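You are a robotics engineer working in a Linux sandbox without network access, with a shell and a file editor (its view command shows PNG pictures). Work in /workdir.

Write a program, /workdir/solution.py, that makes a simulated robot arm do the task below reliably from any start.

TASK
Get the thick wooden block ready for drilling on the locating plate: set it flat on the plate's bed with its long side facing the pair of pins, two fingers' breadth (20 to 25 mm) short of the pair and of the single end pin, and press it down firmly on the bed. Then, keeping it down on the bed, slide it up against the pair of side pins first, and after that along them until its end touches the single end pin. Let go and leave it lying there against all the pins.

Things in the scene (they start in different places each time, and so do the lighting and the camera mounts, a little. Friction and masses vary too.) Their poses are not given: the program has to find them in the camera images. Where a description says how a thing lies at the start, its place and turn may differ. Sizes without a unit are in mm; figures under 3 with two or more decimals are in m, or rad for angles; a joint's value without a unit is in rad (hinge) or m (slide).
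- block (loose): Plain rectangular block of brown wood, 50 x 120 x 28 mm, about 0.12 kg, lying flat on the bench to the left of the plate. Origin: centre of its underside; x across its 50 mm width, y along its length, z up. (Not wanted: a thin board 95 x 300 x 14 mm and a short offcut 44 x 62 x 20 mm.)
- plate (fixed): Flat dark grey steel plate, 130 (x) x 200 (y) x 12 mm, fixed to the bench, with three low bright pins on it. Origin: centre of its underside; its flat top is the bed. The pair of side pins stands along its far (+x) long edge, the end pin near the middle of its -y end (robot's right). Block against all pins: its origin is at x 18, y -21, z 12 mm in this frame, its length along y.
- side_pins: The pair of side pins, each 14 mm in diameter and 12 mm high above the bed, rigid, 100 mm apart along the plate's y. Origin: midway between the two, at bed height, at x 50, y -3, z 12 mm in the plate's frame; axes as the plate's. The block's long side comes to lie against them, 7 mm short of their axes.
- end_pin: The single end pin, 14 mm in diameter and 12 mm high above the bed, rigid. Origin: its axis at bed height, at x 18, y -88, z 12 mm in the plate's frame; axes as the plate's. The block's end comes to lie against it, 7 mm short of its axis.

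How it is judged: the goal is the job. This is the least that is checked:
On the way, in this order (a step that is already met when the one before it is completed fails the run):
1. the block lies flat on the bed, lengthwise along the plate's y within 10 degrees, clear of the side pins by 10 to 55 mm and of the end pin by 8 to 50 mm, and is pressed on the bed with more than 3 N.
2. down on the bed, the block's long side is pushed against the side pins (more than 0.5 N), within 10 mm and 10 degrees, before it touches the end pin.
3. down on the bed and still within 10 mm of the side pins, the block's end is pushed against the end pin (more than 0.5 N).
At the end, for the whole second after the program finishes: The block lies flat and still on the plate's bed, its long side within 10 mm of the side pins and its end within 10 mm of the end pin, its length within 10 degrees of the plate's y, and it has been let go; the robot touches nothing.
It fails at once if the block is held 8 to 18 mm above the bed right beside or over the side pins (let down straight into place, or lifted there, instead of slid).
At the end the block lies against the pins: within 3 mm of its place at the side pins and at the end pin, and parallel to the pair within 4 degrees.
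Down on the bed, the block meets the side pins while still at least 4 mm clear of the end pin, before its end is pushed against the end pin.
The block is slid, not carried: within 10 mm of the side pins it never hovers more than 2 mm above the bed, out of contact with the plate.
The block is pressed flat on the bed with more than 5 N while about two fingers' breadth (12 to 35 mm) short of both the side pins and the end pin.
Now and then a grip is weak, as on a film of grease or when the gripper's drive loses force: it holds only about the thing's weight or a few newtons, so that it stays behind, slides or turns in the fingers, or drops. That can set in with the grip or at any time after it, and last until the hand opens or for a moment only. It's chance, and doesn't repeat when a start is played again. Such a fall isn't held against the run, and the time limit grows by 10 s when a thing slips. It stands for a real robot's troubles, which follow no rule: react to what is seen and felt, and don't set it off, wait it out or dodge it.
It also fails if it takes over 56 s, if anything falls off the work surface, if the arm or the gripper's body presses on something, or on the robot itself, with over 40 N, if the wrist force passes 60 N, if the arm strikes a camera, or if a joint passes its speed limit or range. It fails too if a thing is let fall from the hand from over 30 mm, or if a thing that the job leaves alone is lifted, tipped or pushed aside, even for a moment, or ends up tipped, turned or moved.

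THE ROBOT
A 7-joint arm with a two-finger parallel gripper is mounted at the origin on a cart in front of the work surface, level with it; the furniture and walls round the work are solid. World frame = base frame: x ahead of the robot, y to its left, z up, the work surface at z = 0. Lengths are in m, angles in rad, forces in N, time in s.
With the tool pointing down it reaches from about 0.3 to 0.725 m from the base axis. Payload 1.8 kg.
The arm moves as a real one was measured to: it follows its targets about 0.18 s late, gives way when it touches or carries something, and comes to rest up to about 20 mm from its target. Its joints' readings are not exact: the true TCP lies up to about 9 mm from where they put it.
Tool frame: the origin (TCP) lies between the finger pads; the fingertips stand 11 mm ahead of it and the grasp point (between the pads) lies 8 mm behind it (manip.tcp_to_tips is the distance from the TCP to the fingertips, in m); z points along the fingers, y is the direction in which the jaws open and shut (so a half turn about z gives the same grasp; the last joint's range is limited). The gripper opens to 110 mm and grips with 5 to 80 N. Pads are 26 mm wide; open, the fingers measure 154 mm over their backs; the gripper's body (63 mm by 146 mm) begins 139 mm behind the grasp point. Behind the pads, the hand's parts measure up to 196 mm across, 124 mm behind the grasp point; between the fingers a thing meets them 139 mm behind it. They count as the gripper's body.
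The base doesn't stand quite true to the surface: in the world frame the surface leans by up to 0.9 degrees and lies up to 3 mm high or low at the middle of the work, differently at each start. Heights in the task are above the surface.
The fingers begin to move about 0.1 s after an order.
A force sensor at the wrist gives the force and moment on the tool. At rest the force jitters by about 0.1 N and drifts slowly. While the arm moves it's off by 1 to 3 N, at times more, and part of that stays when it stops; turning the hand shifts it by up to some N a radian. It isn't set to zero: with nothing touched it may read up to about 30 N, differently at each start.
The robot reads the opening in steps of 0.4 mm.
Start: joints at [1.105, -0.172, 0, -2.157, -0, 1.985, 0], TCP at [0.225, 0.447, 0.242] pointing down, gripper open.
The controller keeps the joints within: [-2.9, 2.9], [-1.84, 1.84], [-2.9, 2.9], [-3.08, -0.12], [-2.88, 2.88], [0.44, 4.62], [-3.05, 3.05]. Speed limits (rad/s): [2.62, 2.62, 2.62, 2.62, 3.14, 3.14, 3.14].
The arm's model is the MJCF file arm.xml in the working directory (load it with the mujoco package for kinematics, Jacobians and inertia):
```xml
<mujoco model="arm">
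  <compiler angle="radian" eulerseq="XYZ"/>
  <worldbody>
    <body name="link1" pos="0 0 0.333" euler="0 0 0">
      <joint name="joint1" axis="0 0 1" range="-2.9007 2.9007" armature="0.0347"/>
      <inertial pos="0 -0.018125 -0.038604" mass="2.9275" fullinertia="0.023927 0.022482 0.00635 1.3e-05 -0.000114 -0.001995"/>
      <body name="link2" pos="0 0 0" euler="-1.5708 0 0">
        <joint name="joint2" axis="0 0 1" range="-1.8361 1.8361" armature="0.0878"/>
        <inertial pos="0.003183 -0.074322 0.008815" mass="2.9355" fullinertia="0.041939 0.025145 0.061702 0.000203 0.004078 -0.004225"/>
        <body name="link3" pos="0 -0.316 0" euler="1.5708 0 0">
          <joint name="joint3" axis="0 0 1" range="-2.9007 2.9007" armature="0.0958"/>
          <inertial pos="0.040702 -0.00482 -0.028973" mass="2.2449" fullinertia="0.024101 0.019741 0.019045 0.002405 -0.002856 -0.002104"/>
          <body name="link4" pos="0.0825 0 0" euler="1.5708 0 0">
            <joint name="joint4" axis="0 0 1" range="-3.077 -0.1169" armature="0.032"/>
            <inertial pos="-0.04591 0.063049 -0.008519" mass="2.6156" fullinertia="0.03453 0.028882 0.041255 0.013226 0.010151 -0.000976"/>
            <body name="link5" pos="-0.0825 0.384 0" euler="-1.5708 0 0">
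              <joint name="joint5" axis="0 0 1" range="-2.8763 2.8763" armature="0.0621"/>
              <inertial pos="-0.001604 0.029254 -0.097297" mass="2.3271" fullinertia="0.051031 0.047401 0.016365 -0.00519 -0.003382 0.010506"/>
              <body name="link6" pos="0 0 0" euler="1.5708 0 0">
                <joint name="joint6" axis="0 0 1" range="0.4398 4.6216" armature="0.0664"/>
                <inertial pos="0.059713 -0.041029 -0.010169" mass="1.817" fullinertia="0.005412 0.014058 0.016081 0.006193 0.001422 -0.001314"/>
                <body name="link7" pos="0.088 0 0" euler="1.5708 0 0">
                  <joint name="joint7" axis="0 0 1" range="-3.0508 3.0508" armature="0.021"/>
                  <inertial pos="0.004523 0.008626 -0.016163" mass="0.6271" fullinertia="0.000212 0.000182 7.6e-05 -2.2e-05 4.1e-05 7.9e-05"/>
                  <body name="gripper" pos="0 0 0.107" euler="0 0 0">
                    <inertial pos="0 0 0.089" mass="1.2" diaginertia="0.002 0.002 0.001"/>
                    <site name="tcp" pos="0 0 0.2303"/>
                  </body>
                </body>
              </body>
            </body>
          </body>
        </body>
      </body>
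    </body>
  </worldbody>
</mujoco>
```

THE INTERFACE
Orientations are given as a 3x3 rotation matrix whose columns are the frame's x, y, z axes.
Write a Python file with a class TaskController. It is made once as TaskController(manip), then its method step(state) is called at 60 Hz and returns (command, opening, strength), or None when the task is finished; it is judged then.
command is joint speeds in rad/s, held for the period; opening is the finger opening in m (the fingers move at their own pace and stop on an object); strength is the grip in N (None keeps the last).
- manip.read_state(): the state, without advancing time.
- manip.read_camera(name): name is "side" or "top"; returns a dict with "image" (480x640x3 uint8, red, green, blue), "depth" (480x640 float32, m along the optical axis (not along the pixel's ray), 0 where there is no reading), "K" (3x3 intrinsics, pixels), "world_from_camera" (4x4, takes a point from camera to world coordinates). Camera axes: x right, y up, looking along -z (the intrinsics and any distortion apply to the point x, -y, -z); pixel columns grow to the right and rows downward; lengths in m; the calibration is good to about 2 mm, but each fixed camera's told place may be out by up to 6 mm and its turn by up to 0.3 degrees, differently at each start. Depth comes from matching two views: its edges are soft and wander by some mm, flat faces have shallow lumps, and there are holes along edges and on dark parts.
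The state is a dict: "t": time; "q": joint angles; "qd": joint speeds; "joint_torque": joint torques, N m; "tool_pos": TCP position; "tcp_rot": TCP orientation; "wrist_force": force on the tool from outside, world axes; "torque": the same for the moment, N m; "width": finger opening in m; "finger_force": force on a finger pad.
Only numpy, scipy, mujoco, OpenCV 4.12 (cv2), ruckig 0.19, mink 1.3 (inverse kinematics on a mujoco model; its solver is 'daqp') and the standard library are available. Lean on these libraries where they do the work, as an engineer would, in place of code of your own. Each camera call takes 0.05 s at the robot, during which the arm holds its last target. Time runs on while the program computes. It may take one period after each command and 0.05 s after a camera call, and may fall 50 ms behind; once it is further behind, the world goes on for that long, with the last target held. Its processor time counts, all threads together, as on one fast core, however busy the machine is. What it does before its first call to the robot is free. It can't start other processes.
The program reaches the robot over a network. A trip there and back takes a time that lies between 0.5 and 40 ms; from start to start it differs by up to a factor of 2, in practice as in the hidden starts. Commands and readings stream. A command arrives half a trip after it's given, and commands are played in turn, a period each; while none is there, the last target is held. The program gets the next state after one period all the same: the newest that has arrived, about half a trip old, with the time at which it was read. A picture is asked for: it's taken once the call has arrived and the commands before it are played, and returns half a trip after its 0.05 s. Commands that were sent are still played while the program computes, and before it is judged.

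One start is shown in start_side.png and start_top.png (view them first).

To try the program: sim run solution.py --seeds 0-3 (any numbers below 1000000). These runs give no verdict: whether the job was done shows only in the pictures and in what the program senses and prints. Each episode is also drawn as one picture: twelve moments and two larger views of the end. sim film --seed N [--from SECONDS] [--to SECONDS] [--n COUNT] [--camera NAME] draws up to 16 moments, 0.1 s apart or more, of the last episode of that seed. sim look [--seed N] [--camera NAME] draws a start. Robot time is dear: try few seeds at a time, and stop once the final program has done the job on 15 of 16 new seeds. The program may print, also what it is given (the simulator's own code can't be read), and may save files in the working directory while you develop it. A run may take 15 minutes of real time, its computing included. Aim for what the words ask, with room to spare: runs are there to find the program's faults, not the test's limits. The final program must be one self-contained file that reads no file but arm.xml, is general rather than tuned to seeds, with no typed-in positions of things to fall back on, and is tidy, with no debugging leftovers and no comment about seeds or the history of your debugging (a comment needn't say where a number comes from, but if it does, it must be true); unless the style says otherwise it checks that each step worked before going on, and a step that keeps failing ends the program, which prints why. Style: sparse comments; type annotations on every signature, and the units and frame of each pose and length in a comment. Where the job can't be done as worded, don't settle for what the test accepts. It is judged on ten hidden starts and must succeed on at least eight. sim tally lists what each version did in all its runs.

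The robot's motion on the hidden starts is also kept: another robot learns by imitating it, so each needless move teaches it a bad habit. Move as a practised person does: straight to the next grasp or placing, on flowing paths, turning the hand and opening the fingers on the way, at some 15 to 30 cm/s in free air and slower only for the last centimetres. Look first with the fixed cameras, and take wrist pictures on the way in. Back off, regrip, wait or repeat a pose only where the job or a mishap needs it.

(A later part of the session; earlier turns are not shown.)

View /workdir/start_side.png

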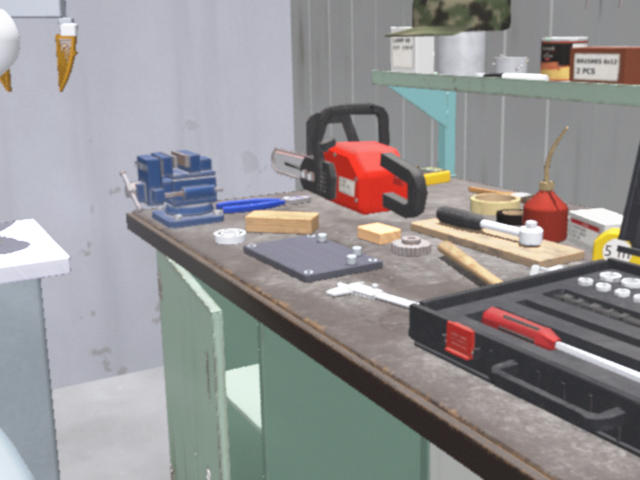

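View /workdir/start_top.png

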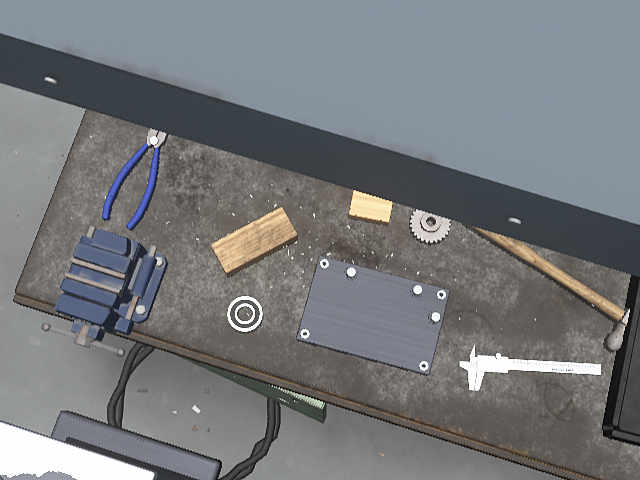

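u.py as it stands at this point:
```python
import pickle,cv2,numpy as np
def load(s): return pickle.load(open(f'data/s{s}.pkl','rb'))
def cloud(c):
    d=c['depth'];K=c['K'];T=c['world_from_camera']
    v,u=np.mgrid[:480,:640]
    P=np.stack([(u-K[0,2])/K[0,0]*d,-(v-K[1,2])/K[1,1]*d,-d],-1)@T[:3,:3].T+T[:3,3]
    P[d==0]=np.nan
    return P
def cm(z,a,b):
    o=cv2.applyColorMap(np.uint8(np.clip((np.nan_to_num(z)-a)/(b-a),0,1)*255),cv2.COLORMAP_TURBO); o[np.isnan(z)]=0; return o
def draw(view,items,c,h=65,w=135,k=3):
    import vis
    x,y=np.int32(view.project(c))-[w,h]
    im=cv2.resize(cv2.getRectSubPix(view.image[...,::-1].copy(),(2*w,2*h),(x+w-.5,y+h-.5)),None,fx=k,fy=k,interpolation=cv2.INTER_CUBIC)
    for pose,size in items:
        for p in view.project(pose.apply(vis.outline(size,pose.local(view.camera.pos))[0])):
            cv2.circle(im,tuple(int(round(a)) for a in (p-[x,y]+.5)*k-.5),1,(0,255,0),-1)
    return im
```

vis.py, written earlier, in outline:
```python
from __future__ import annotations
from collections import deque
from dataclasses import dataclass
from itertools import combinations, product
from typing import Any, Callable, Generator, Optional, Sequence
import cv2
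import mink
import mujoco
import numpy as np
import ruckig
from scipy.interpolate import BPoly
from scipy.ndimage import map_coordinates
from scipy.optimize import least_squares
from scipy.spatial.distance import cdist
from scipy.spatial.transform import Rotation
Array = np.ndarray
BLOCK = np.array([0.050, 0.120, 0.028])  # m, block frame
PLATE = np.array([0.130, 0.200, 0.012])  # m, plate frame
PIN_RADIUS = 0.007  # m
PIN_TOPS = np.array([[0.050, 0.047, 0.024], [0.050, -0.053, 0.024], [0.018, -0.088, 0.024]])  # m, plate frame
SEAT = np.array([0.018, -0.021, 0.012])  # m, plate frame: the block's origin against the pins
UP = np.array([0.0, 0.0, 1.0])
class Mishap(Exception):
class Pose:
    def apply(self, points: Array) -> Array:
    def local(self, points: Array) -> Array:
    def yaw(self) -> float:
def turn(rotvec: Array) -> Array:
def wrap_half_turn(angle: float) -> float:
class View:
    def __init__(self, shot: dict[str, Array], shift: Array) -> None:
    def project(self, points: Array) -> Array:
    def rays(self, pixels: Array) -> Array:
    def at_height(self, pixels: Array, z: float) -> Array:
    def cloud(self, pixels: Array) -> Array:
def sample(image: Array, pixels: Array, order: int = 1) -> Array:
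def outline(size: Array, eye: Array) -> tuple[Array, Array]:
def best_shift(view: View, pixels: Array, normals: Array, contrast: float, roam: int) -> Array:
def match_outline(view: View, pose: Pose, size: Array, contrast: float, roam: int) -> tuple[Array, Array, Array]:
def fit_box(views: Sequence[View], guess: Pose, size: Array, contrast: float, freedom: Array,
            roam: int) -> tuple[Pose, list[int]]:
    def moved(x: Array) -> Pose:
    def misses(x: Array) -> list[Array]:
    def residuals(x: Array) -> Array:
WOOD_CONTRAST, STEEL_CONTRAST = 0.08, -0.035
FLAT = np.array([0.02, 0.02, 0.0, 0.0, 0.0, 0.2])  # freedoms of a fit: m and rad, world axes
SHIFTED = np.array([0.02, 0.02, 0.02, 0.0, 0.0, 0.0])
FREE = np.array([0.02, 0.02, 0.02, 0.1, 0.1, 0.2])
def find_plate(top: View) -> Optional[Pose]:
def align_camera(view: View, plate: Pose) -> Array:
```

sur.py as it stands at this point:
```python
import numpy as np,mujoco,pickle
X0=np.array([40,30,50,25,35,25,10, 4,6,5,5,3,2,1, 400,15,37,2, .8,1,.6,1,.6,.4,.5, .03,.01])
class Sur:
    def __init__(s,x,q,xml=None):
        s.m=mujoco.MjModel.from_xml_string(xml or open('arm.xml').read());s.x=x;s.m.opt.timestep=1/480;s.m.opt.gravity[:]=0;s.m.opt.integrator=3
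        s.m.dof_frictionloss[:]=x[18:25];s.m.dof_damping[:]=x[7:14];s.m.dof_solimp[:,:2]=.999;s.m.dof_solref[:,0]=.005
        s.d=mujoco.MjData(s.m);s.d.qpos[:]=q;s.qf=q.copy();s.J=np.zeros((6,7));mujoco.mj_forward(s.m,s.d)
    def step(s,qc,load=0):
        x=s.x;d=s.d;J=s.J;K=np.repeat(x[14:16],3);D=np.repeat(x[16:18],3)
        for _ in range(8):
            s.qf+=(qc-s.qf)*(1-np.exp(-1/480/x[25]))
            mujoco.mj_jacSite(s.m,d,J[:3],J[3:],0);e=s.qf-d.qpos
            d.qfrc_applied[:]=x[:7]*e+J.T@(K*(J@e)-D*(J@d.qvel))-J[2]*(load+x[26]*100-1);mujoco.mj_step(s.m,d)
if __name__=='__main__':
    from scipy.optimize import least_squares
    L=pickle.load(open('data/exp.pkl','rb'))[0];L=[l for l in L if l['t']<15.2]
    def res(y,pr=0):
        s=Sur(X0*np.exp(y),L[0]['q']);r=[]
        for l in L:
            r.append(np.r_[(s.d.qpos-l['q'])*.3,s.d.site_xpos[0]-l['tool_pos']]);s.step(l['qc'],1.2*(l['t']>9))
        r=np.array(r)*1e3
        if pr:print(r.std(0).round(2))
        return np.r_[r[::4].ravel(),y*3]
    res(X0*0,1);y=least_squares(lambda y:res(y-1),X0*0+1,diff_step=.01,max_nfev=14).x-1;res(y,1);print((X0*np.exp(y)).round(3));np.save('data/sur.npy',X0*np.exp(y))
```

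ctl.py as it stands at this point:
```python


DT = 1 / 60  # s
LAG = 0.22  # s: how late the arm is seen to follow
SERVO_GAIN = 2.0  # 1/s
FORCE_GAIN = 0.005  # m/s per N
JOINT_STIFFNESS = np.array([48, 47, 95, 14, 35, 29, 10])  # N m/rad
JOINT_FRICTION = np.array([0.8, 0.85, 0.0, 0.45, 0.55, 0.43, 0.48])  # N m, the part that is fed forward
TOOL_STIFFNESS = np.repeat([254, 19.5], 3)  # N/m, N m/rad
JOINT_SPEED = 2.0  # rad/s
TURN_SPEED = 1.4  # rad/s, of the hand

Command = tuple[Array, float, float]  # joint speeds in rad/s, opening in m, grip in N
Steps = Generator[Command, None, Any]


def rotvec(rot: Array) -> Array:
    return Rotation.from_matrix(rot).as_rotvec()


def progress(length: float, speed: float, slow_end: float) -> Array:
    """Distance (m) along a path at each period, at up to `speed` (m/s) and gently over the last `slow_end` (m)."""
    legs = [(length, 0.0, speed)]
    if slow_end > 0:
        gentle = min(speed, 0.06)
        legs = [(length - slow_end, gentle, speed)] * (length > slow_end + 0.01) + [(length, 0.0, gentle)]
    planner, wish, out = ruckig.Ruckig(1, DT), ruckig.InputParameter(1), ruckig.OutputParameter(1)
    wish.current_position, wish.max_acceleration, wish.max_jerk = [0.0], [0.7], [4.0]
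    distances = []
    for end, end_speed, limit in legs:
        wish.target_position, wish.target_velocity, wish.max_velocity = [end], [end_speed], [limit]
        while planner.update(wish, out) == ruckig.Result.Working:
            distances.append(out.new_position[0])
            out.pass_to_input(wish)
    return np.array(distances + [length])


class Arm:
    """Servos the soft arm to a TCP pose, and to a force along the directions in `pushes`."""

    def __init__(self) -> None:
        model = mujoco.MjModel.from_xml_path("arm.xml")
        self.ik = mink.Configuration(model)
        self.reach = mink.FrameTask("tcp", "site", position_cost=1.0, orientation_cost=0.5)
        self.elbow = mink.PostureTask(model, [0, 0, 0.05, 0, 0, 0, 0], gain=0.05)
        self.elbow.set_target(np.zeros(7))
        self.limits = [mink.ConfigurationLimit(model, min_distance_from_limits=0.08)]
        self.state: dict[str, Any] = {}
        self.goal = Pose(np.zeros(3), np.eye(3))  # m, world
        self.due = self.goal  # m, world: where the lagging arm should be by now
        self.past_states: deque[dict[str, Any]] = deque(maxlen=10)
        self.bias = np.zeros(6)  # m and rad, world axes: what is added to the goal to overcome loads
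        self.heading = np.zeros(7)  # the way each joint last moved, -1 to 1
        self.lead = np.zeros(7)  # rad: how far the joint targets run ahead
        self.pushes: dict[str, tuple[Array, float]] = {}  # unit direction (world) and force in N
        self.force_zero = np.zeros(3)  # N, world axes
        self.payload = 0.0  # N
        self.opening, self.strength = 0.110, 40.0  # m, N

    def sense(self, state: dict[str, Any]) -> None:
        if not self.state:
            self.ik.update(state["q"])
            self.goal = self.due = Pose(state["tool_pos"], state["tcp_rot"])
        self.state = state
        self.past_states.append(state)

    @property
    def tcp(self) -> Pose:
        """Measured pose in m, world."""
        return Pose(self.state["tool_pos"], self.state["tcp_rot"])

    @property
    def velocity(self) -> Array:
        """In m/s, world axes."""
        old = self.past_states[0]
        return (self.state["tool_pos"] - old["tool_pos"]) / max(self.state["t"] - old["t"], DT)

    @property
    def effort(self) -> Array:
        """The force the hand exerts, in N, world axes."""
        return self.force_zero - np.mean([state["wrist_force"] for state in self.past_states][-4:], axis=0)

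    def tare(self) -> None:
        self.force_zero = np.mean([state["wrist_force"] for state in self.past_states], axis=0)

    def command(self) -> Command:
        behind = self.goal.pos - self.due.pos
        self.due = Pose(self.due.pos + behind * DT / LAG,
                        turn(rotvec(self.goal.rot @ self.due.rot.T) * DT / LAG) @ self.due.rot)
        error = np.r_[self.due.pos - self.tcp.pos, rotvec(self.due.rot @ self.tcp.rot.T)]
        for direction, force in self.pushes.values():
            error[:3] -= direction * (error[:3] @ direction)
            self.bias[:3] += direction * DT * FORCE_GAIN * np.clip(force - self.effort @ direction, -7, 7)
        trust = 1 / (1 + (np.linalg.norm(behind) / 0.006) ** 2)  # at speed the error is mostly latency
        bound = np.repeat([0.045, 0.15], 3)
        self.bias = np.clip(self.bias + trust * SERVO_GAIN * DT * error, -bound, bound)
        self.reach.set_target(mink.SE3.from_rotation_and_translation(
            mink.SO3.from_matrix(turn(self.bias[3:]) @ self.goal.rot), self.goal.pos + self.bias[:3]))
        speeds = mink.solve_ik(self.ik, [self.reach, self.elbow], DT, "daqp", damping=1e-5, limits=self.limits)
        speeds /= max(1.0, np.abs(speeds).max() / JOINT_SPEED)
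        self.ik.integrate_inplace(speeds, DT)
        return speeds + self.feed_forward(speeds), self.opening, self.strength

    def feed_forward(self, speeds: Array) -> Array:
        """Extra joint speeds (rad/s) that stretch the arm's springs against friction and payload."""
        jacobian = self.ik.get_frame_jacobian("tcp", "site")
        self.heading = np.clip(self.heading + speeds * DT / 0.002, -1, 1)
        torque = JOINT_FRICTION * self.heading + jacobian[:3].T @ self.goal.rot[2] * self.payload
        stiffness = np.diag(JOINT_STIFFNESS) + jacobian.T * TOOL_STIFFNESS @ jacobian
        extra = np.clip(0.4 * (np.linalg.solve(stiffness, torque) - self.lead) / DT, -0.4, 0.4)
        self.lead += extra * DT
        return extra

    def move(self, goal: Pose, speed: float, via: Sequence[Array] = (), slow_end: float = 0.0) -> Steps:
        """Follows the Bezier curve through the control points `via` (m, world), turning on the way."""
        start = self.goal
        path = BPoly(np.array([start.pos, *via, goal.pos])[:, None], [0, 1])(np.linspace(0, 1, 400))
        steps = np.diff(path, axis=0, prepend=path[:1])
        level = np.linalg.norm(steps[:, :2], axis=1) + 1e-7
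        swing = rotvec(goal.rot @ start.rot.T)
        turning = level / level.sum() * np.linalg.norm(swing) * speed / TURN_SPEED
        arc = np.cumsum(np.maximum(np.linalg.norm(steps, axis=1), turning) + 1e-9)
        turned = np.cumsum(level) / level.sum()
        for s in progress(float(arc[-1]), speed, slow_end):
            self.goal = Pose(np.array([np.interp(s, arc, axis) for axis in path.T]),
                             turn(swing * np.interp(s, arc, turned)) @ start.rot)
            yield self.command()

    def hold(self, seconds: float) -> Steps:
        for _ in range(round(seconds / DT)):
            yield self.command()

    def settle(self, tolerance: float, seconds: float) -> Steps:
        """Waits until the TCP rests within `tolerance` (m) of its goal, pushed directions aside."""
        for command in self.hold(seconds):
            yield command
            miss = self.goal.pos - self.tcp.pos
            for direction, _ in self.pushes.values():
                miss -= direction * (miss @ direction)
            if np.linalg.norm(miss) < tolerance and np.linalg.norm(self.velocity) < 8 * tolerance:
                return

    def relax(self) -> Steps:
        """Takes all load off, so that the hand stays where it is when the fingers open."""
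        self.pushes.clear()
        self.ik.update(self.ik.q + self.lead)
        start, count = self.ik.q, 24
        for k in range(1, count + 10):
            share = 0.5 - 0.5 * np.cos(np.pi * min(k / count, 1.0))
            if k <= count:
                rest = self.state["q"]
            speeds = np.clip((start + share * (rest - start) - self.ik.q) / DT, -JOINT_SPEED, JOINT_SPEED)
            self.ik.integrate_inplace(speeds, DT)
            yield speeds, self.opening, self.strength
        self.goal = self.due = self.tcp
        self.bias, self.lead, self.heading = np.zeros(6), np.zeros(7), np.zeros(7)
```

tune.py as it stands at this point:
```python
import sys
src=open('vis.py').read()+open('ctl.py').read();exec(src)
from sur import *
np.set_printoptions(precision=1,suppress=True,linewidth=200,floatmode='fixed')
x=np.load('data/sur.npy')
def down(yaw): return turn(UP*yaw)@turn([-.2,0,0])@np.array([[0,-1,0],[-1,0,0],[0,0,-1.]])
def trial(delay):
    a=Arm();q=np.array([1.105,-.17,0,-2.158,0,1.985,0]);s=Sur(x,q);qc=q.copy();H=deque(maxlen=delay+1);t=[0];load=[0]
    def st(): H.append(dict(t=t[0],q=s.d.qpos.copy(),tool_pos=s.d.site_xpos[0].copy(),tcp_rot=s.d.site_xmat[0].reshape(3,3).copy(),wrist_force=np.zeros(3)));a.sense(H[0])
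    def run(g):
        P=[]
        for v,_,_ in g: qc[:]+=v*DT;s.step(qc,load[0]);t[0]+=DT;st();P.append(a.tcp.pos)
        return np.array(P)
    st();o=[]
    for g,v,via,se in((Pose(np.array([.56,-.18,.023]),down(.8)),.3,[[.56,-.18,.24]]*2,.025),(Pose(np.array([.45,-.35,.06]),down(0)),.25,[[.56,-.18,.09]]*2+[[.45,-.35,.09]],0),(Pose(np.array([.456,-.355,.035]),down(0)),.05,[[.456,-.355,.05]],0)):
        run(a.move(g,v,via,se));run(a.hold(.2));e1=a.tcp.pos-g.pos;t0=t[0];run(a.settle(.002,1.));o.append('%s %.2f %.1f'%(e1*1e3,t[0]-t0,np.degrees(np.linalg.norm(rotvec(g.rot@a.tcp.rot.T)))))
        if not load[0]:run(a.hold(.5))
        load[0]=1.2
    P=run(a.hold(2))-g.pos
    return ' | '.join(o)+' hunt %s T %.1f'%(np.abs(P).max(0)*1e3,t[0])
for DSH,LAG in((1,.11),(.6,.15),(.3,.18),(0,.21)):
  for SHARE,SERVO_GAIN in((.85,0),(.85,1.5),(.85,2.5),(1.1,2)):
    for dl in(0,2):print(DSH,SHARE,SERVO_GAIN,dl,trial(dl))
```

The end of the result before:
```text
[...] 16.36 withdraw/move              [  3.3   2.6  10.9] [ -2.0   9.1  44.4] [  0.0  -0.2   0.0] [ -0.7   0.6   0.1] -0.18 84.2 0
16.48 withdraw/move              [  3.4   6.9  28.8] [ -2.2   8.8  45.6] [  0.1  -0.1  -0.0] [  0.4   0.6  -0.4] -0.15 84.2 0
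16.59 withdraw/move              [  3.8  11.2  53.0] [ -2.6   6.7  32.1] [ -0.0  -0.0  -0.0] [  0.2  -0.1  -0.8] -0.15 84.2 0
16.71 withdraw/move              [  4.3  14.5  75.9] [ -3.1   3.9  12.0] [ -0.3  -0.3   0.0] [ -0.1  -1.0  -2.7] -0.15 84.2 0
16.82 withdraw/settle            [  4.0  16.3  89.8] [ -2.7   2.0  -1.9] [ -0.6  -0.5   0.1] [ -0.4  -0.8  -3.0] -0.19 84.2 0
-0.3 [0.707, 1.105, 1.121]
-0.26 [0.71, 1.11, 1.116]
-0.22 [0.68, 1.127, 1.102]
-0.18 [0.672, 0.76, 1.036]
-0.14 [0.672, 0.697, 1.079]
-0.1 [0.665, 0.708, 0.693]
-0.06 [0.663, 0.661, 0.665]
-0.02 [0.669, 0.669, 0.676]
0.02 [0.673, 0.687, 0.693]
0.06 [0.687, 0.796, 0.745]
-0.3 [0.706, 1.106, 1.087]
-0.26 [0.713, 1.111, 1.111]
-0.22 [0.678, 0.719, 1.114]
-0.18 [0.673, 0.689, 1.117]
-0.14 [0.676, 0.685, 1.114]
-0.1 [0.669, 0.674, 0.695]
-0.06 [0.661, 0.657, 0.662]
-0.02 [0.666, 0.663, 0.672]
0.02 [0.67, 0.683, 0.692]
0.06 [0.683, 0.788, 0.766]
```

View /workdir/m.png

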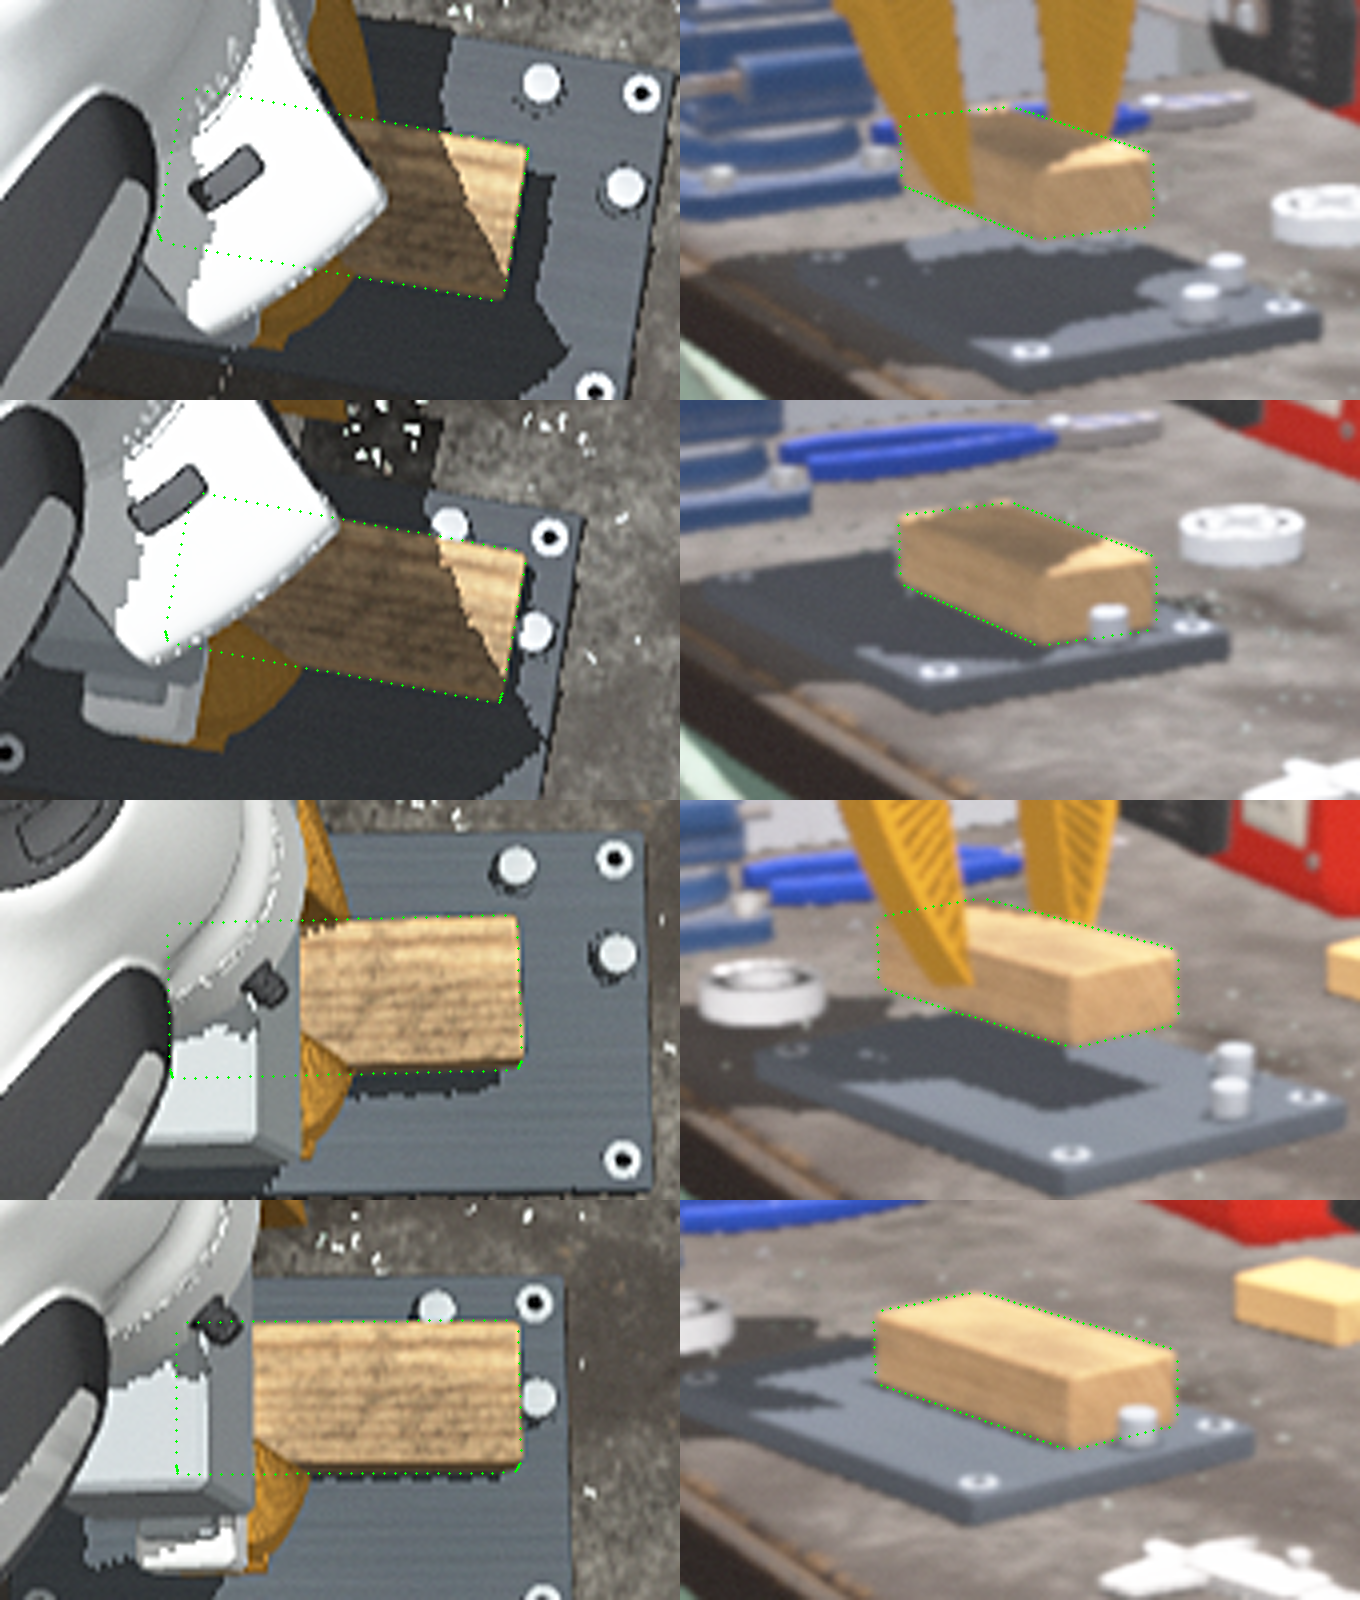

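```bash
cd /workdir; cat > t2.py <<'E'
from u import *
from vis import *
np.set_printoptions(precision=0,suppress=True,linewidth=200)
def clr(Q,pos,R,o):
    p=(Q-pos)@R
    B=[(.013,o/2+.012,-.06,.011),(.013,o/2+.022,-.12,-.06),(.02,o/2+.043,-.147,-.12),(.032,.073,-.23,-.147)]
    return min(np.linalg.norm(np.maximum(np.abs(p-[0,0,(a+b)/2])-[x,y,(b-a)/2],0),axis=1).min() for x,y,a,b in B)*1e3
d=load(2);Q=np.nanmean([cloud(c) for c in d['side']],0);Q=cv2.medianBlur(np.float32(Q),3).reshape(-1,3);Q=Q[(Q[:,0]>.5)&(Q[:,0]<.8)&(Q[:,2]>.05)&(abs(Q[:,1])<.3)]
up=np.array([[0,1,0],[1,0,0],[0,0,-1.]])
for pos in((.58,-.12),(.6,-.11),(.6,-.16)):
    print(pos)
    for lean,o in((0,.11),(0,.084),(.21,.084),(-.21,.084)):
        print(lean,o,np.array([clr(Q,[*pos,.023],turn(UP*np.radians(y))@turn([-lean,0,0])@up,o) for y in range(-90,91,15)]))
ims=[]
L,pics,pp,R=pickle.load(open('data/exp.pkl','rb'))
C=[(pics[n]['side'],pics[n]['st']) for n in('pre','end')]
for f in('r_421_292','r_433_356'):
    L,pics,pp,R,sh=pickle.load(open(f'data/{f}.pkl','rb'));S=[p for p in pics if p[1]=='side']
    for p in (S[1],S[-1]): C.append((p[2],min(L,key=lambda l:abs(l['t']-p[0]))))
for c,st in C:
    v=View(c,0);x,y=np.int32(v.project(st['tool_pos']));im=c['image'][y-40:y+30,x-50:x+50];f=im.astype(float)
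    ims.append(np.hstack([cv2.resize(a,None,fx=4,fy=4,interpolation=0) for a in(im[...,::-1],cm((f[...,1]-f[...,2])/(f[...,1]+f[...,2]+20),0,.6))]))
cv2.imwrite('m.png',np.vstack([np.hstack(ims[i:i+2]) for i in(0,2,4)]))
E
python t2.py 2>/dev/null
```

View /workdir/m.png

```text
(0.58, -0.12)
0 0.11 [52. 64. 45. 30. 22. 19. 19. 20. 11. 12. 12. 34. 52.]
0 0.084 [52. 65. 50. 40. 33. 28. 28. 26. 22. 25. 23. 36. 52.]
0.21 0.084 [20. 35. 38. 23. 18. 18. 14. 13. 21. 26. 40. 61. 78.]
-0.21 0.084 [78. 71. 58. 48. 39. 35. 29. 21. 17. 19. 14. 14. 20.]
(0.6, -0.11)
0 0.11 [32. 43. 24. 11.  3.  1.  0.  1.  2.  0.  0. 15. 32.]
0 0.084 [32. 44. 31. 21. 14. 12. 13. 11.  3.  4.  2. 15. 32.]
0.21 0.084 [ 0. 14. 17. 10.  6.  4.  0.  0.  0.  5. 21. 42. 58.]
-0.21 0.084 [58. 51. 40. 29. 21. 15. 12.  7.  8.  9.  2.  0.  0.]
(0.6, -0.16)
0 0.11 [42. 55. 43. 26.  9.  0.  0.  0.  2. 14. 27. 29. 42.]
0 0.084 [49. 55. 43. 28. 15.  9. 10.  9. 14. 23. 33. 38. 49.]
0.21 0.084 [29. 30. 31. 16.  6.  6. 10. 15. 22. 32. 42. 53. 64.]
-0.21 0.084 [64. 60. 48. 35. 25. 14. 10.  5.  5. 10. 14. 25. 29.]
```

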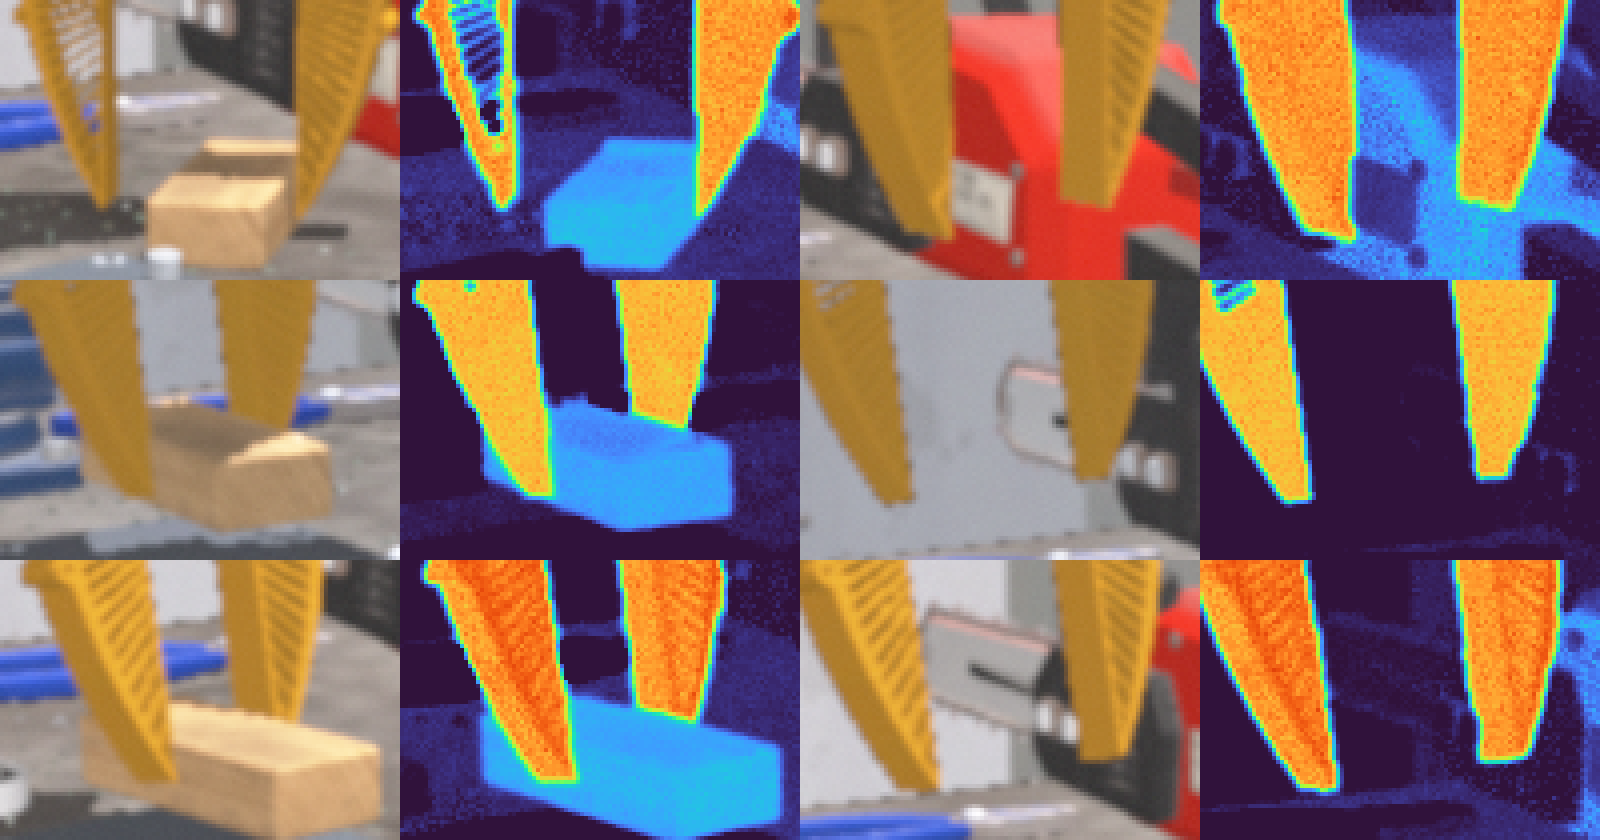

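```bash
cd /workdir; cat > t3.py <<'E'
from u import *
from vis import *
np.set_printoptions(precision=2,suppress=True,linewidth=200)
L=pickle.load(open('data/exp.pkl','rb'))[0]
m=mujoco.MjModel.from_xml_path('arm.xml');d=mujoco.MjData(m)
A=[];b=[];b2=[]
for i in range(790,len(L)):
    l=L[i]
    if l['ph']=='open':break
    d.qpos[:]=l['q'];mujoco.mj_forward(m,d);Jp=np.zeros((3,7));Jr=Jp.copy();mujoco.mj_jacSite(m,d,Jp,Jr,0);Jf=Jp.copy();mujoco.mj_jacBody(m,d,Jf,Jr,8)
    e=L[i-6]['qc']-l['q']
    A.append(np.c_[np.diag(e),Jp.T@Jp@e,Jf.T@Jf@e,Jr.T@Jr@e,np.eye(7)]);b.append(l['joint_torque']-d.qfrc_bias);b2.append(-Jf.T@(l['wrist_force']-L[780]['wrist_force'])-Jr.T@(l['torque']-L[780]['torque']))
A=np.vstack(A)
for bb in(b,b2):
  bb=np.concatenate(bb)
  for drop in([],[7],[8]):
    B=A.copy();B[:,drop]=0;x=np.linalg.lstsq(B,bb)[0];print(drop,x[:10],(B@x-bb).reshape(-1,7).std(0))
  for x in([40,30,50,25,35,25,10,400,0,15],[40,30,50,25,35,25,10,0,400,15],[40,30,50,25,35,25,10,0,750,15],[48,47,95,14,35,29,10,254,0,19.5]): print(x,(A[:,:10]@x-bb).reshape(-1,7).std(0))
E
python t3.py
```

```text
[] [ 35.07  34.51  42.94  17.93  32.7   21.39   9.84  20.02 380.64  15.26] [0.13 0.14 0.11 0.12 0.05 0.08 0.06]
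[7] [ 33.08  32.91  48.79  19.65  33.18  23.37   9.23   0.   406.67  16.46] [0.14 0.14 0.12 0.13 0.06 0.07 0.06]
[8] [ 82.31  54.41  13.75   1.98  22.82  -4.71  15.61 267.61  -0.     3.91] [0.38 0.26 0.68 0.38 0.38 0.53 0.14]
[40, 30, 50, 25, 35, 25, 10, 400, 0, 15] [0.64 2.59 0.87 4.14 0.82 3.22 0.06]
[40, 30, 50, 25, 35, 25, 10, 0, 400, 15] [0.16 0.16 0.11 0.21 0.06 0.09 0.06]
[40, 30, 50, 25, 35, 25, 10, 0, 750, 15] [2.46 1.65 2.34 2.87 0.09 0.84 0.06]
[48, 47, 95, 14, 35, 29, 10, 254, 0, 19.5] [0.79 0.87 0.8  1.31 0.54 2.04 0.09]
[] [ -3.16  45.57 -42.19 -21.69  21.82  12.47  -1.33 259.9  164.86   5.81] [0.48 0.4  0.46 0.28 0.51 0.3  0.17]
[7] [-28.96  24.77  33.8    0.65  27.97  38.18  -9.26   0.   502.84  21.41] [0.41 0.44 0.42 0.49 0.9  0.75 0.09]
[8] [ 17.3   54.19 -54.83 -28.6   17.54   1.17   1.17 367.14  -0.     0.9 ] [0.59 0.36 0.69 0.29 0.37 0.27 0.22]
[40, 30, 50, 25, 35, 25, 10, 400, 0, 15] [0.75 1.89 0.82 3.98 0.62 2.01 0.42]
[40, 30, 50, 25, 35, 25, 10, 0, 400, 15] [0.71 0.8  0.69 0.82 0.92 1.41 0.42]
[40, 30, 50, 25, 35, 25, 10, 0, 750, 15] [2.92 1.21 1.81 2.81 0.85 0.63 0.42]
[48, 47, 95, 14, 35, 29, 10, 254, 0, 19.5] [0.44 0.39 1.35 1.19 0.68 0.97 0.47]
```

```bash
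cd /workdir; python - <<'E'
s=open('sur.py').read()
s=s.replace("mujoco.mj_jacSite(s.m,d,J[:3],J[3:],0)","mujoco.mj_jacBody(s.m,d,J[:3],J[3:],8)").replace("y*3]","y*np.r_[[60]*7,[5]*7,60,60,5,5,[2]*9]]")
open('sur.py','w').write(s)
s=open('ctl.py').read()
a=s.index('LAG = ');b=s.index('JOINT_SPEED =')
s=s[:a]+'''LAG = 0.22  # s: how late the arm is seen to follow
SERVO_GAIN, FORCE_GAIN = 1.5, 3.5  # 1/s
JOINT_STIFFNESS = np.array([40, 30, 50, 25, 35, 25, 10])  # N m/rad
FLANGE_STIFFNESS = np.repeat([400, 15], 3)  # N/m, N m/rad
JOINT_FRICTION = np.array([0.8, 0.85, 0.0, 0.45, 0.55, 0.43, 0.48])  # N m, the part that is made up for
FRICTION_BAND = 0.004  # rad of joint error at which that is fully applied
'''+s[b:]
s=s.replace("        self.heading = np.zeros(7)  # the way each joint last moved, -1 to 1\n","        self.thrust = np.zeros(3)  # N, world axes: what the springs are to exert at the TCP\n")
s=s.replace("self.bias[:3] += direction * DT * FORCE_GAIN","self.thrust += direction * DT * FORCE_GAIN")
s=s.replace("self.bias, self.lead, self.heading = np.zeros(6), np.zeros(7), np.zeros(7)","self.bias, self.lead, self.thrust = np.zeros(6), np.zeros(7), np.zeros(3)")
s=s.replace("self.feed_forward(speeds)","self.stretch_springs()")
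a=s.index('    def feed_forward');b=s.index('    def move')
s=s[:a]+'''    def stretch_springs(self) -> Array:
        """Extra joint speeds (rad/s) that load the arm's springs for friction, payload and thrust."""
        flange = self.ik.get_frame_jacobian("gripper", "body")
        stiffness = np.diag(JOINT_STIFFNESS) + flange.T * FLANGE_STIFFNESS @ flange
        force = (self.thrust + self.payload * UP) @ self.goal.rot  # N, tool axes
        torque = self.ik.get_frame_jacobian("tcp", "site")[:3].T @ force
        torque += JOINT_FRICTION * np.clip((self.ik.q - self.state["q"]) / FRICTION_BAND, -1, 1)
        extra = np.clip(0.3 * (np.linalg.solve(stiffness, torque) - self.lead) / DT, -0.3, 0.3)
        self.lead += extra * DT
        return extra

'''+s[b:]
s=s.replace("/ 0.006) ** 2","/ TR) ** 2").replace("SERVO_GAIN * DT * error","SERVO_GAIN * DT * error")
open('ctl.py','w').write(s)
E
python sur.py
cat > tune.py <<'E'
src=open('vis.py').read()+open('ctl.py').read();exec(src)
from sur import *
from multiprocessing import Pool
np.set_printoptions(precision=1,suppress=True,linewidth=200,floatmode='fixed')
x0=np.load('data/sur.npy')
xml=open('arm.xml').read().replace('<site name','<geom type="sphere" size=".005" pos="0 0 .2303" mass="0" friction=".25"/><site name').replace('<worldbody>','<option cone="elliptic" impratio="10"/><worldbody><geom type="box" size=".1 .07 .03" pos=".45 -.35 0" friction=".25"/>')
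def down(yaw): return turn(UP*yaw)@turn([-.2,0,0])@np.array([[0,-1,0],[-1,0,0],[0,0,-1.]])
def trial(seed):
    r=np.random.default_rng(seed);x=x0.copy();x[18:25]*=r.uniform(.85,1.15,7)
    a=Arm();q=np.array([1.105,-.17,0,-2.158,0,1.985,0]);s=Sur(x,q,xml);qc=q.copy();H=deque(maxlen=seed%3+1);t=[0];load=[0]
    def st():
        mujoco.mj_rnePostConstraint(s.m,s.d)
        H.append(dict(t=t[0],q=s.d.qpos.copy(),tool_pos=s.d.site_xpos[0].copy(),tcp_rot=s.d.site_xmat[0].reshape(3,3).copy(),wrist_force=s.d.cfrc_ext[8,3:].copy()));a.sense(H[0])
    def run(g):
        P=[]
        for v,_,_ in g: qc[:]+=v*DT;s.step(qc,load[0]);t[0]+=DT;st();P.append(a.tcp.pos)
        return np.array(P)
    st();b=np.array([.56,-.16,0])+r.uniform(-.04,.04,3)*[1,1,0];p=np.array([.46,-.35,0])+r.uniform(-.04,.04,3)*[1,1,0]
    run(a.move(Pose(b+.023*UP,down(r.uniform(-1,1.5))),.3,[b+.24*UP]*2,.025));run(a.hold(.3));e1=a.tcp.pos-a.goal.pos;run(a.hold(.4));load[0]=a.payload=1.2
    run(a.move(Pose(p+.062*UP,down(0)),.22,[b+.09*UP]*2+[p+.09*UP]));run(a.hold(.5));e2=a.tcp.pos-a.goal.pos
    p+=r.normal(0,.005,3)*[1,1,0]
    run(a.move(Pose(p+.035*UP,down(0)),.045,[p+.054*UP]*2));a.pushes['b']=(-UP,13);run(a.hold(1.2));e3=a.tcp.pos-a.goal.pos
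    return np.r_[e1*1e3,e2*1e3,e3[:2]*1e3,a.effort[2]+13]
def job(c):
    global JOINT_FRICTION,FRICTION_BAND,SERVO_GAIN,TR,LAG
    JOINT_FRICTION=x0[18:25]*c[0];FRICTION_BAND,SERVO_GAIN,TR,LAG=c[1:]
    R=np.array([trial(s) for s in range(9)]);return '%s %s %s'%(c,np.sqrt((R**2).mean(0)),np.abs(R).max(0)[6:8])
for l in Pool(4).map(job,list(product((.7,.9),(.002,.006),(0,.7,1.5),(.006,.002),(.2,)))):print(l)
E
time python tune.py
```

```text
[3.72 3.13 0.14 3.07 0.01 2.29 6.49 3.35 4.61 2.66]
[0.37 0.35 0.04 0.59 0.01 1.13 0.66 0.77 0.55 0.4 ]
[3.93310e+01 3.03340e+01 5.00460e+01 2.44820e+01 3.50000e+01 2.28630e+01
 9.94300e+00 3.91700e+00 5.91300e+00 4.94500e+00 5.73500e+00 3.00000e+00
 1.90300e+00 8.89000e-01 3.78166e+02 1.53130e+01 2.86300e+01 1.82800e+00
 8.52000e-01 1.08700e+00 7.41000e-01 7.82000e-01 6.00000e-01 3.15000e-01
 4.97000e-01 9.70000e-02 2.70000e-02]
(0.7, 0.002, 0, 0.006, 0.2) [27.1 50.0  9.7 44.0 79.4 38.6 40.4 40.4  3.2] [ 93.0 118.4]
(0.7, 0.002, 0, 0.002, 0.2) [27.1 50.0  9.7 44.0 79.4 38.6 40.4 40.4  3.2] [ 93.0 118.4]
(0.7, 0.002, 0.7, 0.006, 0.2) [27.1 50.3  9.1 38.8 65.1 34.5 30.5 10.7  1.2] [67.9 30.2]
(0.7, 0.002, 0.7, 0.002, 0.2) [27.1 49.8  9.1 39.3 70.5 36.9 28.7  8.4  1.8] [61.2 23.6]
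(0.7, 0.002, 1.5, 0.006, 0.2) [ 27.1  50.3   9.1  74.6 126.9  62.5  69.5 122.4   4.8] [207.3 366.4]
(0.7, 0.002, 1.5, 0.002, 0.2) [ 27.1  50.0   9.2  70.0 115.1  57.3  71.7 122.3   4.8] [206.4 366.4]
(0.7, 0.006, 0, 0.006, 0.2) [27.0 50.1  9.7 44.0 79.4 38.6 40.4 40.4  3.2] [ 93.1 118.4]
(0.7, 0.006, 0, 0.002, 0.2) [27.0 50.1  9.7 44.0 79.4 38.6 40.4 40.4  3.2] [ 93.1 118.4]
(0.7, 0.006, 0.7, 0.006, 0.2) [27.1 50.1  8.9 37.3 71.3 36.7 30.4 11.1  1.2] [67.2 31.2]
(0.7, 0.006, 0.7, 0.002, 0.2) [27.1 49.8  9.0 39.2 78.0 37.8 28.3  8.5  1.7] [61.8 24.3]
(0.7, 0.006, 1.5, 0.006, 0.2) [ 27.0  50.5   9.0  74.0 117.9  60.9  71.8 122.1   4.6] [207.0 366.0]
(0.7, 0.006, 1.5, 0.002, 0.2) [ 27.2  50.1   9.0  70.1 115.0  57.3  71.6 122.2   4.7] [206.4 366.3]
(0.9, 0.002, 0, 0.006, 0.2) [27.2 49.5  9.9 44.0 79.2 38.5 40.3 40.3  3.1] [ 93.2 118.4]
(0.9, 0.002, 0, 0.002, 0.2) [27.2 49.5  9.9 44.0 79.2 38.5 40.3 40.3  3.1] [ 93.2 118.4]
(0.9, 0.002, 0.7, 0.006, 0.2) [27.1 49.7  9.1 37.9 73.9 36.9 20.5  3.7  1.6] [61.0  9.9]
(0.9, 0.002, 0.7, 0.002, 0.2) [27.3 49.4  9.3 39.2 77.7 37.7 28.0  8.2  1.9] [60.5 23.3]
(0.9, 0.002, 1.5, 0.006, 0.2) [ 27.3  49.9   9.3  72.9 137.4  68.5  69.7 122.6   5.1] [206.7 366.4]
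(0.9, 0.002, 1.5, 0.002, 0.2) [ 27.2  49.4   9.3  71.1 115.0  58.2  71.4 122.3   4.7] [206.0 366.3]
(0.9, 0.006, 0, 0.006, 0.2) [27.1 49.5  9.8 44.1 79.3 38.6 40.3 40.3  3.1] [ 93.4 118.3]
(0.9, 0.006, 0, 0.002, 0.2) [27.1 49.5  9.8 44.1 79.3 38.6 40.3 40.3  3.1] [ 93.4 118.3]
(0.9, 0.006, 0.7, 0.006, 0.2) [27.1 49.7  9.0 39.0 79.1 37.1 20.6  3.7  1.7] [61.3 10.1]
(0.9, 0.006, 0.7, 0.002, 0.2) [27.2 49.4  9.2 39.2 73.6 37.4 28.5  8.2  1.8] [61.4 23.4]
(0.9, 0.006, 1.5, 0.006, 0.2) [ 27.2  49.7   9.0  75.0 126.0  61.9  69.2 122.3   4.5] [206.6 366.3]
(0.9, 0.006, 1.5, 0.002, 0.2) [ 27.2  49.6   9.2  71.0 115.0  58.1  71.4 122.3   4.7] [206.1 366.5]

real	0m15.784s
user	1m0.465s
sys	0m0.240s
```

```bash
cd /workdir; sed -i 's/uniform(-1,1.5)/uniform(-.3,1.5)/' tune.py; python tune.py
```

```text
(0.7, 0.002, 0, 0.006, 0.2) [2.6 1.4 3.3 2.4 0.9 3.7 1.7 1.8 0.8] [2.5 2.6]
(0.7, 0.002, 0, 0.002, 0.2) [2.6 1.4 3.3 2.4 0.9 3.7 1.7 1.8 0.8] [2.5 2.6]
(0.7, 0.002, 0.7, 0.006, 0.2) [2.2 1.1 2.9 0.7 0.8 1.2 0.7 1.9 1.2] [1.3 2.4]
(0.7, 0.002, 0.7, 0.002, 0.2) [2.5 1.4 3.2 1.4 0.8 2.0 0.8 1.9 1.3] [1.5 3.0]
(0.7, 0.002, 1.5, 0.006, 0.2) [1.7 0.8 2.5 0.6 0.8 0.7 1.1 2.1 1.7] [1.5 3.1]
(0.7, 0.002, 1.5, 0.002, 0.2) [2.4 1.3 3.1 0.6 1.0 0.5 0.7 2.2 1.9] [1.2 3.2]
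(0.7, 0.006, 0, 0.006, 0.2) [2.2 1.8 3.1 2.8 0.7 3.6 1.7 1.7 0.9] [2.5 2.6]
(0.7, 0.006, 0, 0.002, 0.2) [2.2 1.8 3.1 2.8 0.7 3.6 1.7 1.7 0.9] [2.5 2.6]
(0.7, 0.006, 0.7, 0.006, 0.2) [1.7 1.6 2.7 1.2 1.0 1.2 0.9 1.9 1.3] [1.4 2.6]
(0.7, 0.006, 0.7, 0.002, 0.2) [2.1 1.8 3.0 1.9 1.0 2.0 0.9 1.9 1.4] [1.6 3.3]
(0.7, 0.006, 1.5, 0.006, 0.2) [1.3 1.3 2.4 0.5 1.1 0.7 1.3 2.0 1.7] [1.7 2.8]
(0.7, 0.006, 1.5, 0.002, 0.2) [2.0 1.7 2.9 1.1 1.5 0.5 1.0 2.2 1.9] [1.4 3.5]
(0.9, 0.002, 0, 0.006, 0.2) [2.2 1.0 3.7 1.6 0.8 4.0 1.3 1.2 0.7] [1.8 1.6]
(0.9, 0.002, 0, 0.002, 0.2) [2.2 1.0 3.7 1.6 0.8 4.0 1.3 1.2 0.7] [1.8 1.6]
(0.9, 0.002, 0.7, 0.006, 0.2) [1.8 0.7 3.3 0.4 0.8 1.4 0.4 1.6 1.4] [0.9 2.5]
(0.9, 0.002, 0.7, 0.002, 0.2) [2.1 0.9 3.7 0.6 0.6 2.2 0.5 1.5 1.4] [1.1 1.9]
(0.9, 0.002, 1.5, 0.006, 0.2) [1.5 0.6 2.9 1.3 1.1 0.5 0.6 1.7 1.4] [1.0 3.3]
(0.9, 0.002, 1.5, 0.002, 0.2) [2.0 0.9 3.6 0.5 0.7 0.6 0.4 1.8 1.8] [0.9 2.5]
(0.9, 0.006, 0, 0.006, 0.2) [1.8 1.5 3.5 2.3 0.7 4.3 1.2 1.4 1.0] [1.7 2.4]
(0.9, 0.006, 0, 0.002, 0.2) [1.8 1.5 3.5 2.3 0.7 4.3 1.2 1.4 1.0] [1.7 2.4]
(0.9, 0.006, 0.7, 0.006, 0.2) [1.4 1.2 3.1 0.8 0.7 1.6 0.6 1.8 1.3] [1.0 2.6]
(0.9, 0.006, 0.7, 0.002, 0.2) [1.7 1.5 3.5 1.5 0.7 2.5 0.6 1.7 1.4] [1.1 2.6]
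(0.9, 0.006, 1.5, 0.006, 0.2) [1.1 1.0 2.7 0.6 0.9 0.4 0.9 1.9 1.5] [1.1 3.2]
(0.9, 0.006, 1.5, 0.002, 0.2) [1.6 1.4 3.4 0.8 1.0 0.9 0.7 2.0 1.8] [1.1 3.1]
```

```bash
cd /workdir; python - <<'E'
s=open('ctl.py').read()
s=s.replace("        force = (self.thrust + self.payload * UP) @","        force = (self.thrust + self.pull + self.payload * UP) @")
s=s.replace("        bound = np.repeat","        self.pull = np.clip(KP * trust * error[:3], -3, 3)\n        bound = np.repeat")
open('ctl.py','w').write(s)
s=open('tune.py').read()
s=s.replace("*2));a.pushes","*2));run(a.hold(.2));e4=a.tcp.pos-a.goal.pos;a.pushes").replace("a.effort[2]+13]","a.effort[2]+13,e4[:2]*1e3]").replace("TR,LAG","TR,LAG,KP")
s=s.replace("product((.7,.9),(.002,.006),(0,.7,1.5),(.006,.002),(.2,))","product((.85,1),(.0015,),(.7,1.3),(.006,),(.2,),(0,200,400,700))").replace("[6:8])","[6:8]*np.sign(R.mean(0)[6:8]))")
open('tune.py','w').write(s)
E
python tune.py
```

```text
(0.85, 0.0015, 0.7, 0.006, 0.2, 0) [2.0 0.7 3.3 0.4 0.7 1.3 0.4 1.4 1.4 0.6 1.6] [0.6 2.3]
(0.85, 0.0015, 0.7, 0.006, 0.2, 200) [1.4 0.6 2.9 1.3 1.0 1.1 0.4 1.1 1.3 0.3 1.4] [-0.9  1.5]
(0.85, 0.0015, 0.7, 0.006, 0.2, 400) [1.0 0.6 2.6 2.3 1.2 0.8 0.7 0.8 1.2 0.2 1.1] [-1.2  1.3]
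(0.85, 0.0015, 0.7, 0.006, 0.2, 700) [0.6 0.6 2.3 3.2 1.4 0.5 1.1 0.5 1.2 0.5 0.6] [-1.8  0.9]
(0.85, 0.0015, 1.3, 0.006, 0.2, 0) [1.7 0.5 2.9 1.0 0.9 0.4 0.5 1.3 1.4 0.8 1.7] [0.7 2.6]
(0.85, 0.0015, 1.3, 0.006, 0.2, 200) [1.2 0.5 2.6 1.8 1.3 0.5 0.4 0.9 1.4 0.4 1.4] [-1.0  1.3]
(0.85, 0.0015, 1.3, 0.006, 0.2, 400) [0.8 0.5 2.4 2.6 1.5 0.5 0.8 0.7 1.5 0.4 1.2] [-1.5  1.1]
(0.85, 0.0015, 1.3, 0.006, 0.2, 700) [0.5 0.5 2.2 3.4 1.7 0.7 1.3 0.5 1.5 0.6 0.6] [-2.0  0.9]
(1, 0.0015, 0.7, 0.006, 0.2, 0) [1.8 0.5 3.6 0.6 0.9 1.5 0.5 1.1 1.3 0.3 1.3] [-1.4  1.7]
(1, 0.0015, 0.7, 0.006, 0.2, 200) [1.4 0.5 3.2 1.6 1.2 1.2 0.7 0.9 1.4 0.2 1.1] [-1.7  1.2]
(1, 0.0015, 0.7, 0.006, 0.2, 400) [1.0 0.5 3.0 2.5 1.4 0.8 0.9 0.7 1.3 0.3 0.9] [-1.7  1.0]
(1, 0.0015, 0.7, 0.006, 0.2, 700) [0.6 0.5 2.7 3.2 1.7 0.6 0.9 0.3 1.1 0.3 0.5] [-1.5  0.5]
(1, 0.0015, 1.3, 0.006, 0.2, 0) [1.6 0.3 3.3 1.3 1.2 0.4 0.5 1.1 1.5 0.5 1.4] [-1.5  1.7]
(1, 0.0015, 1.3, 0.006, 0.2, 200) [1.2 0.3 3.0 2.1 1.6 0.5 0.8 0.9 1.7 0.3 1.1] [-1.9  1.2]
(1, 0.0015, 1.3, 0.006, 0.2, 400) [0.9 0.4 2.8 2.8 1.9 0.5 1.1 0.6 1.7 0.6 1.0] [-1.9  0.9]
(1, 0.0015, 1.3, 0.006, 0.2, 700) [0.6 0.4 2.6 3.4 2.1 0.8 1.0 0.3 1.4 0.5 0.7] [-1.7  0.8]
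```

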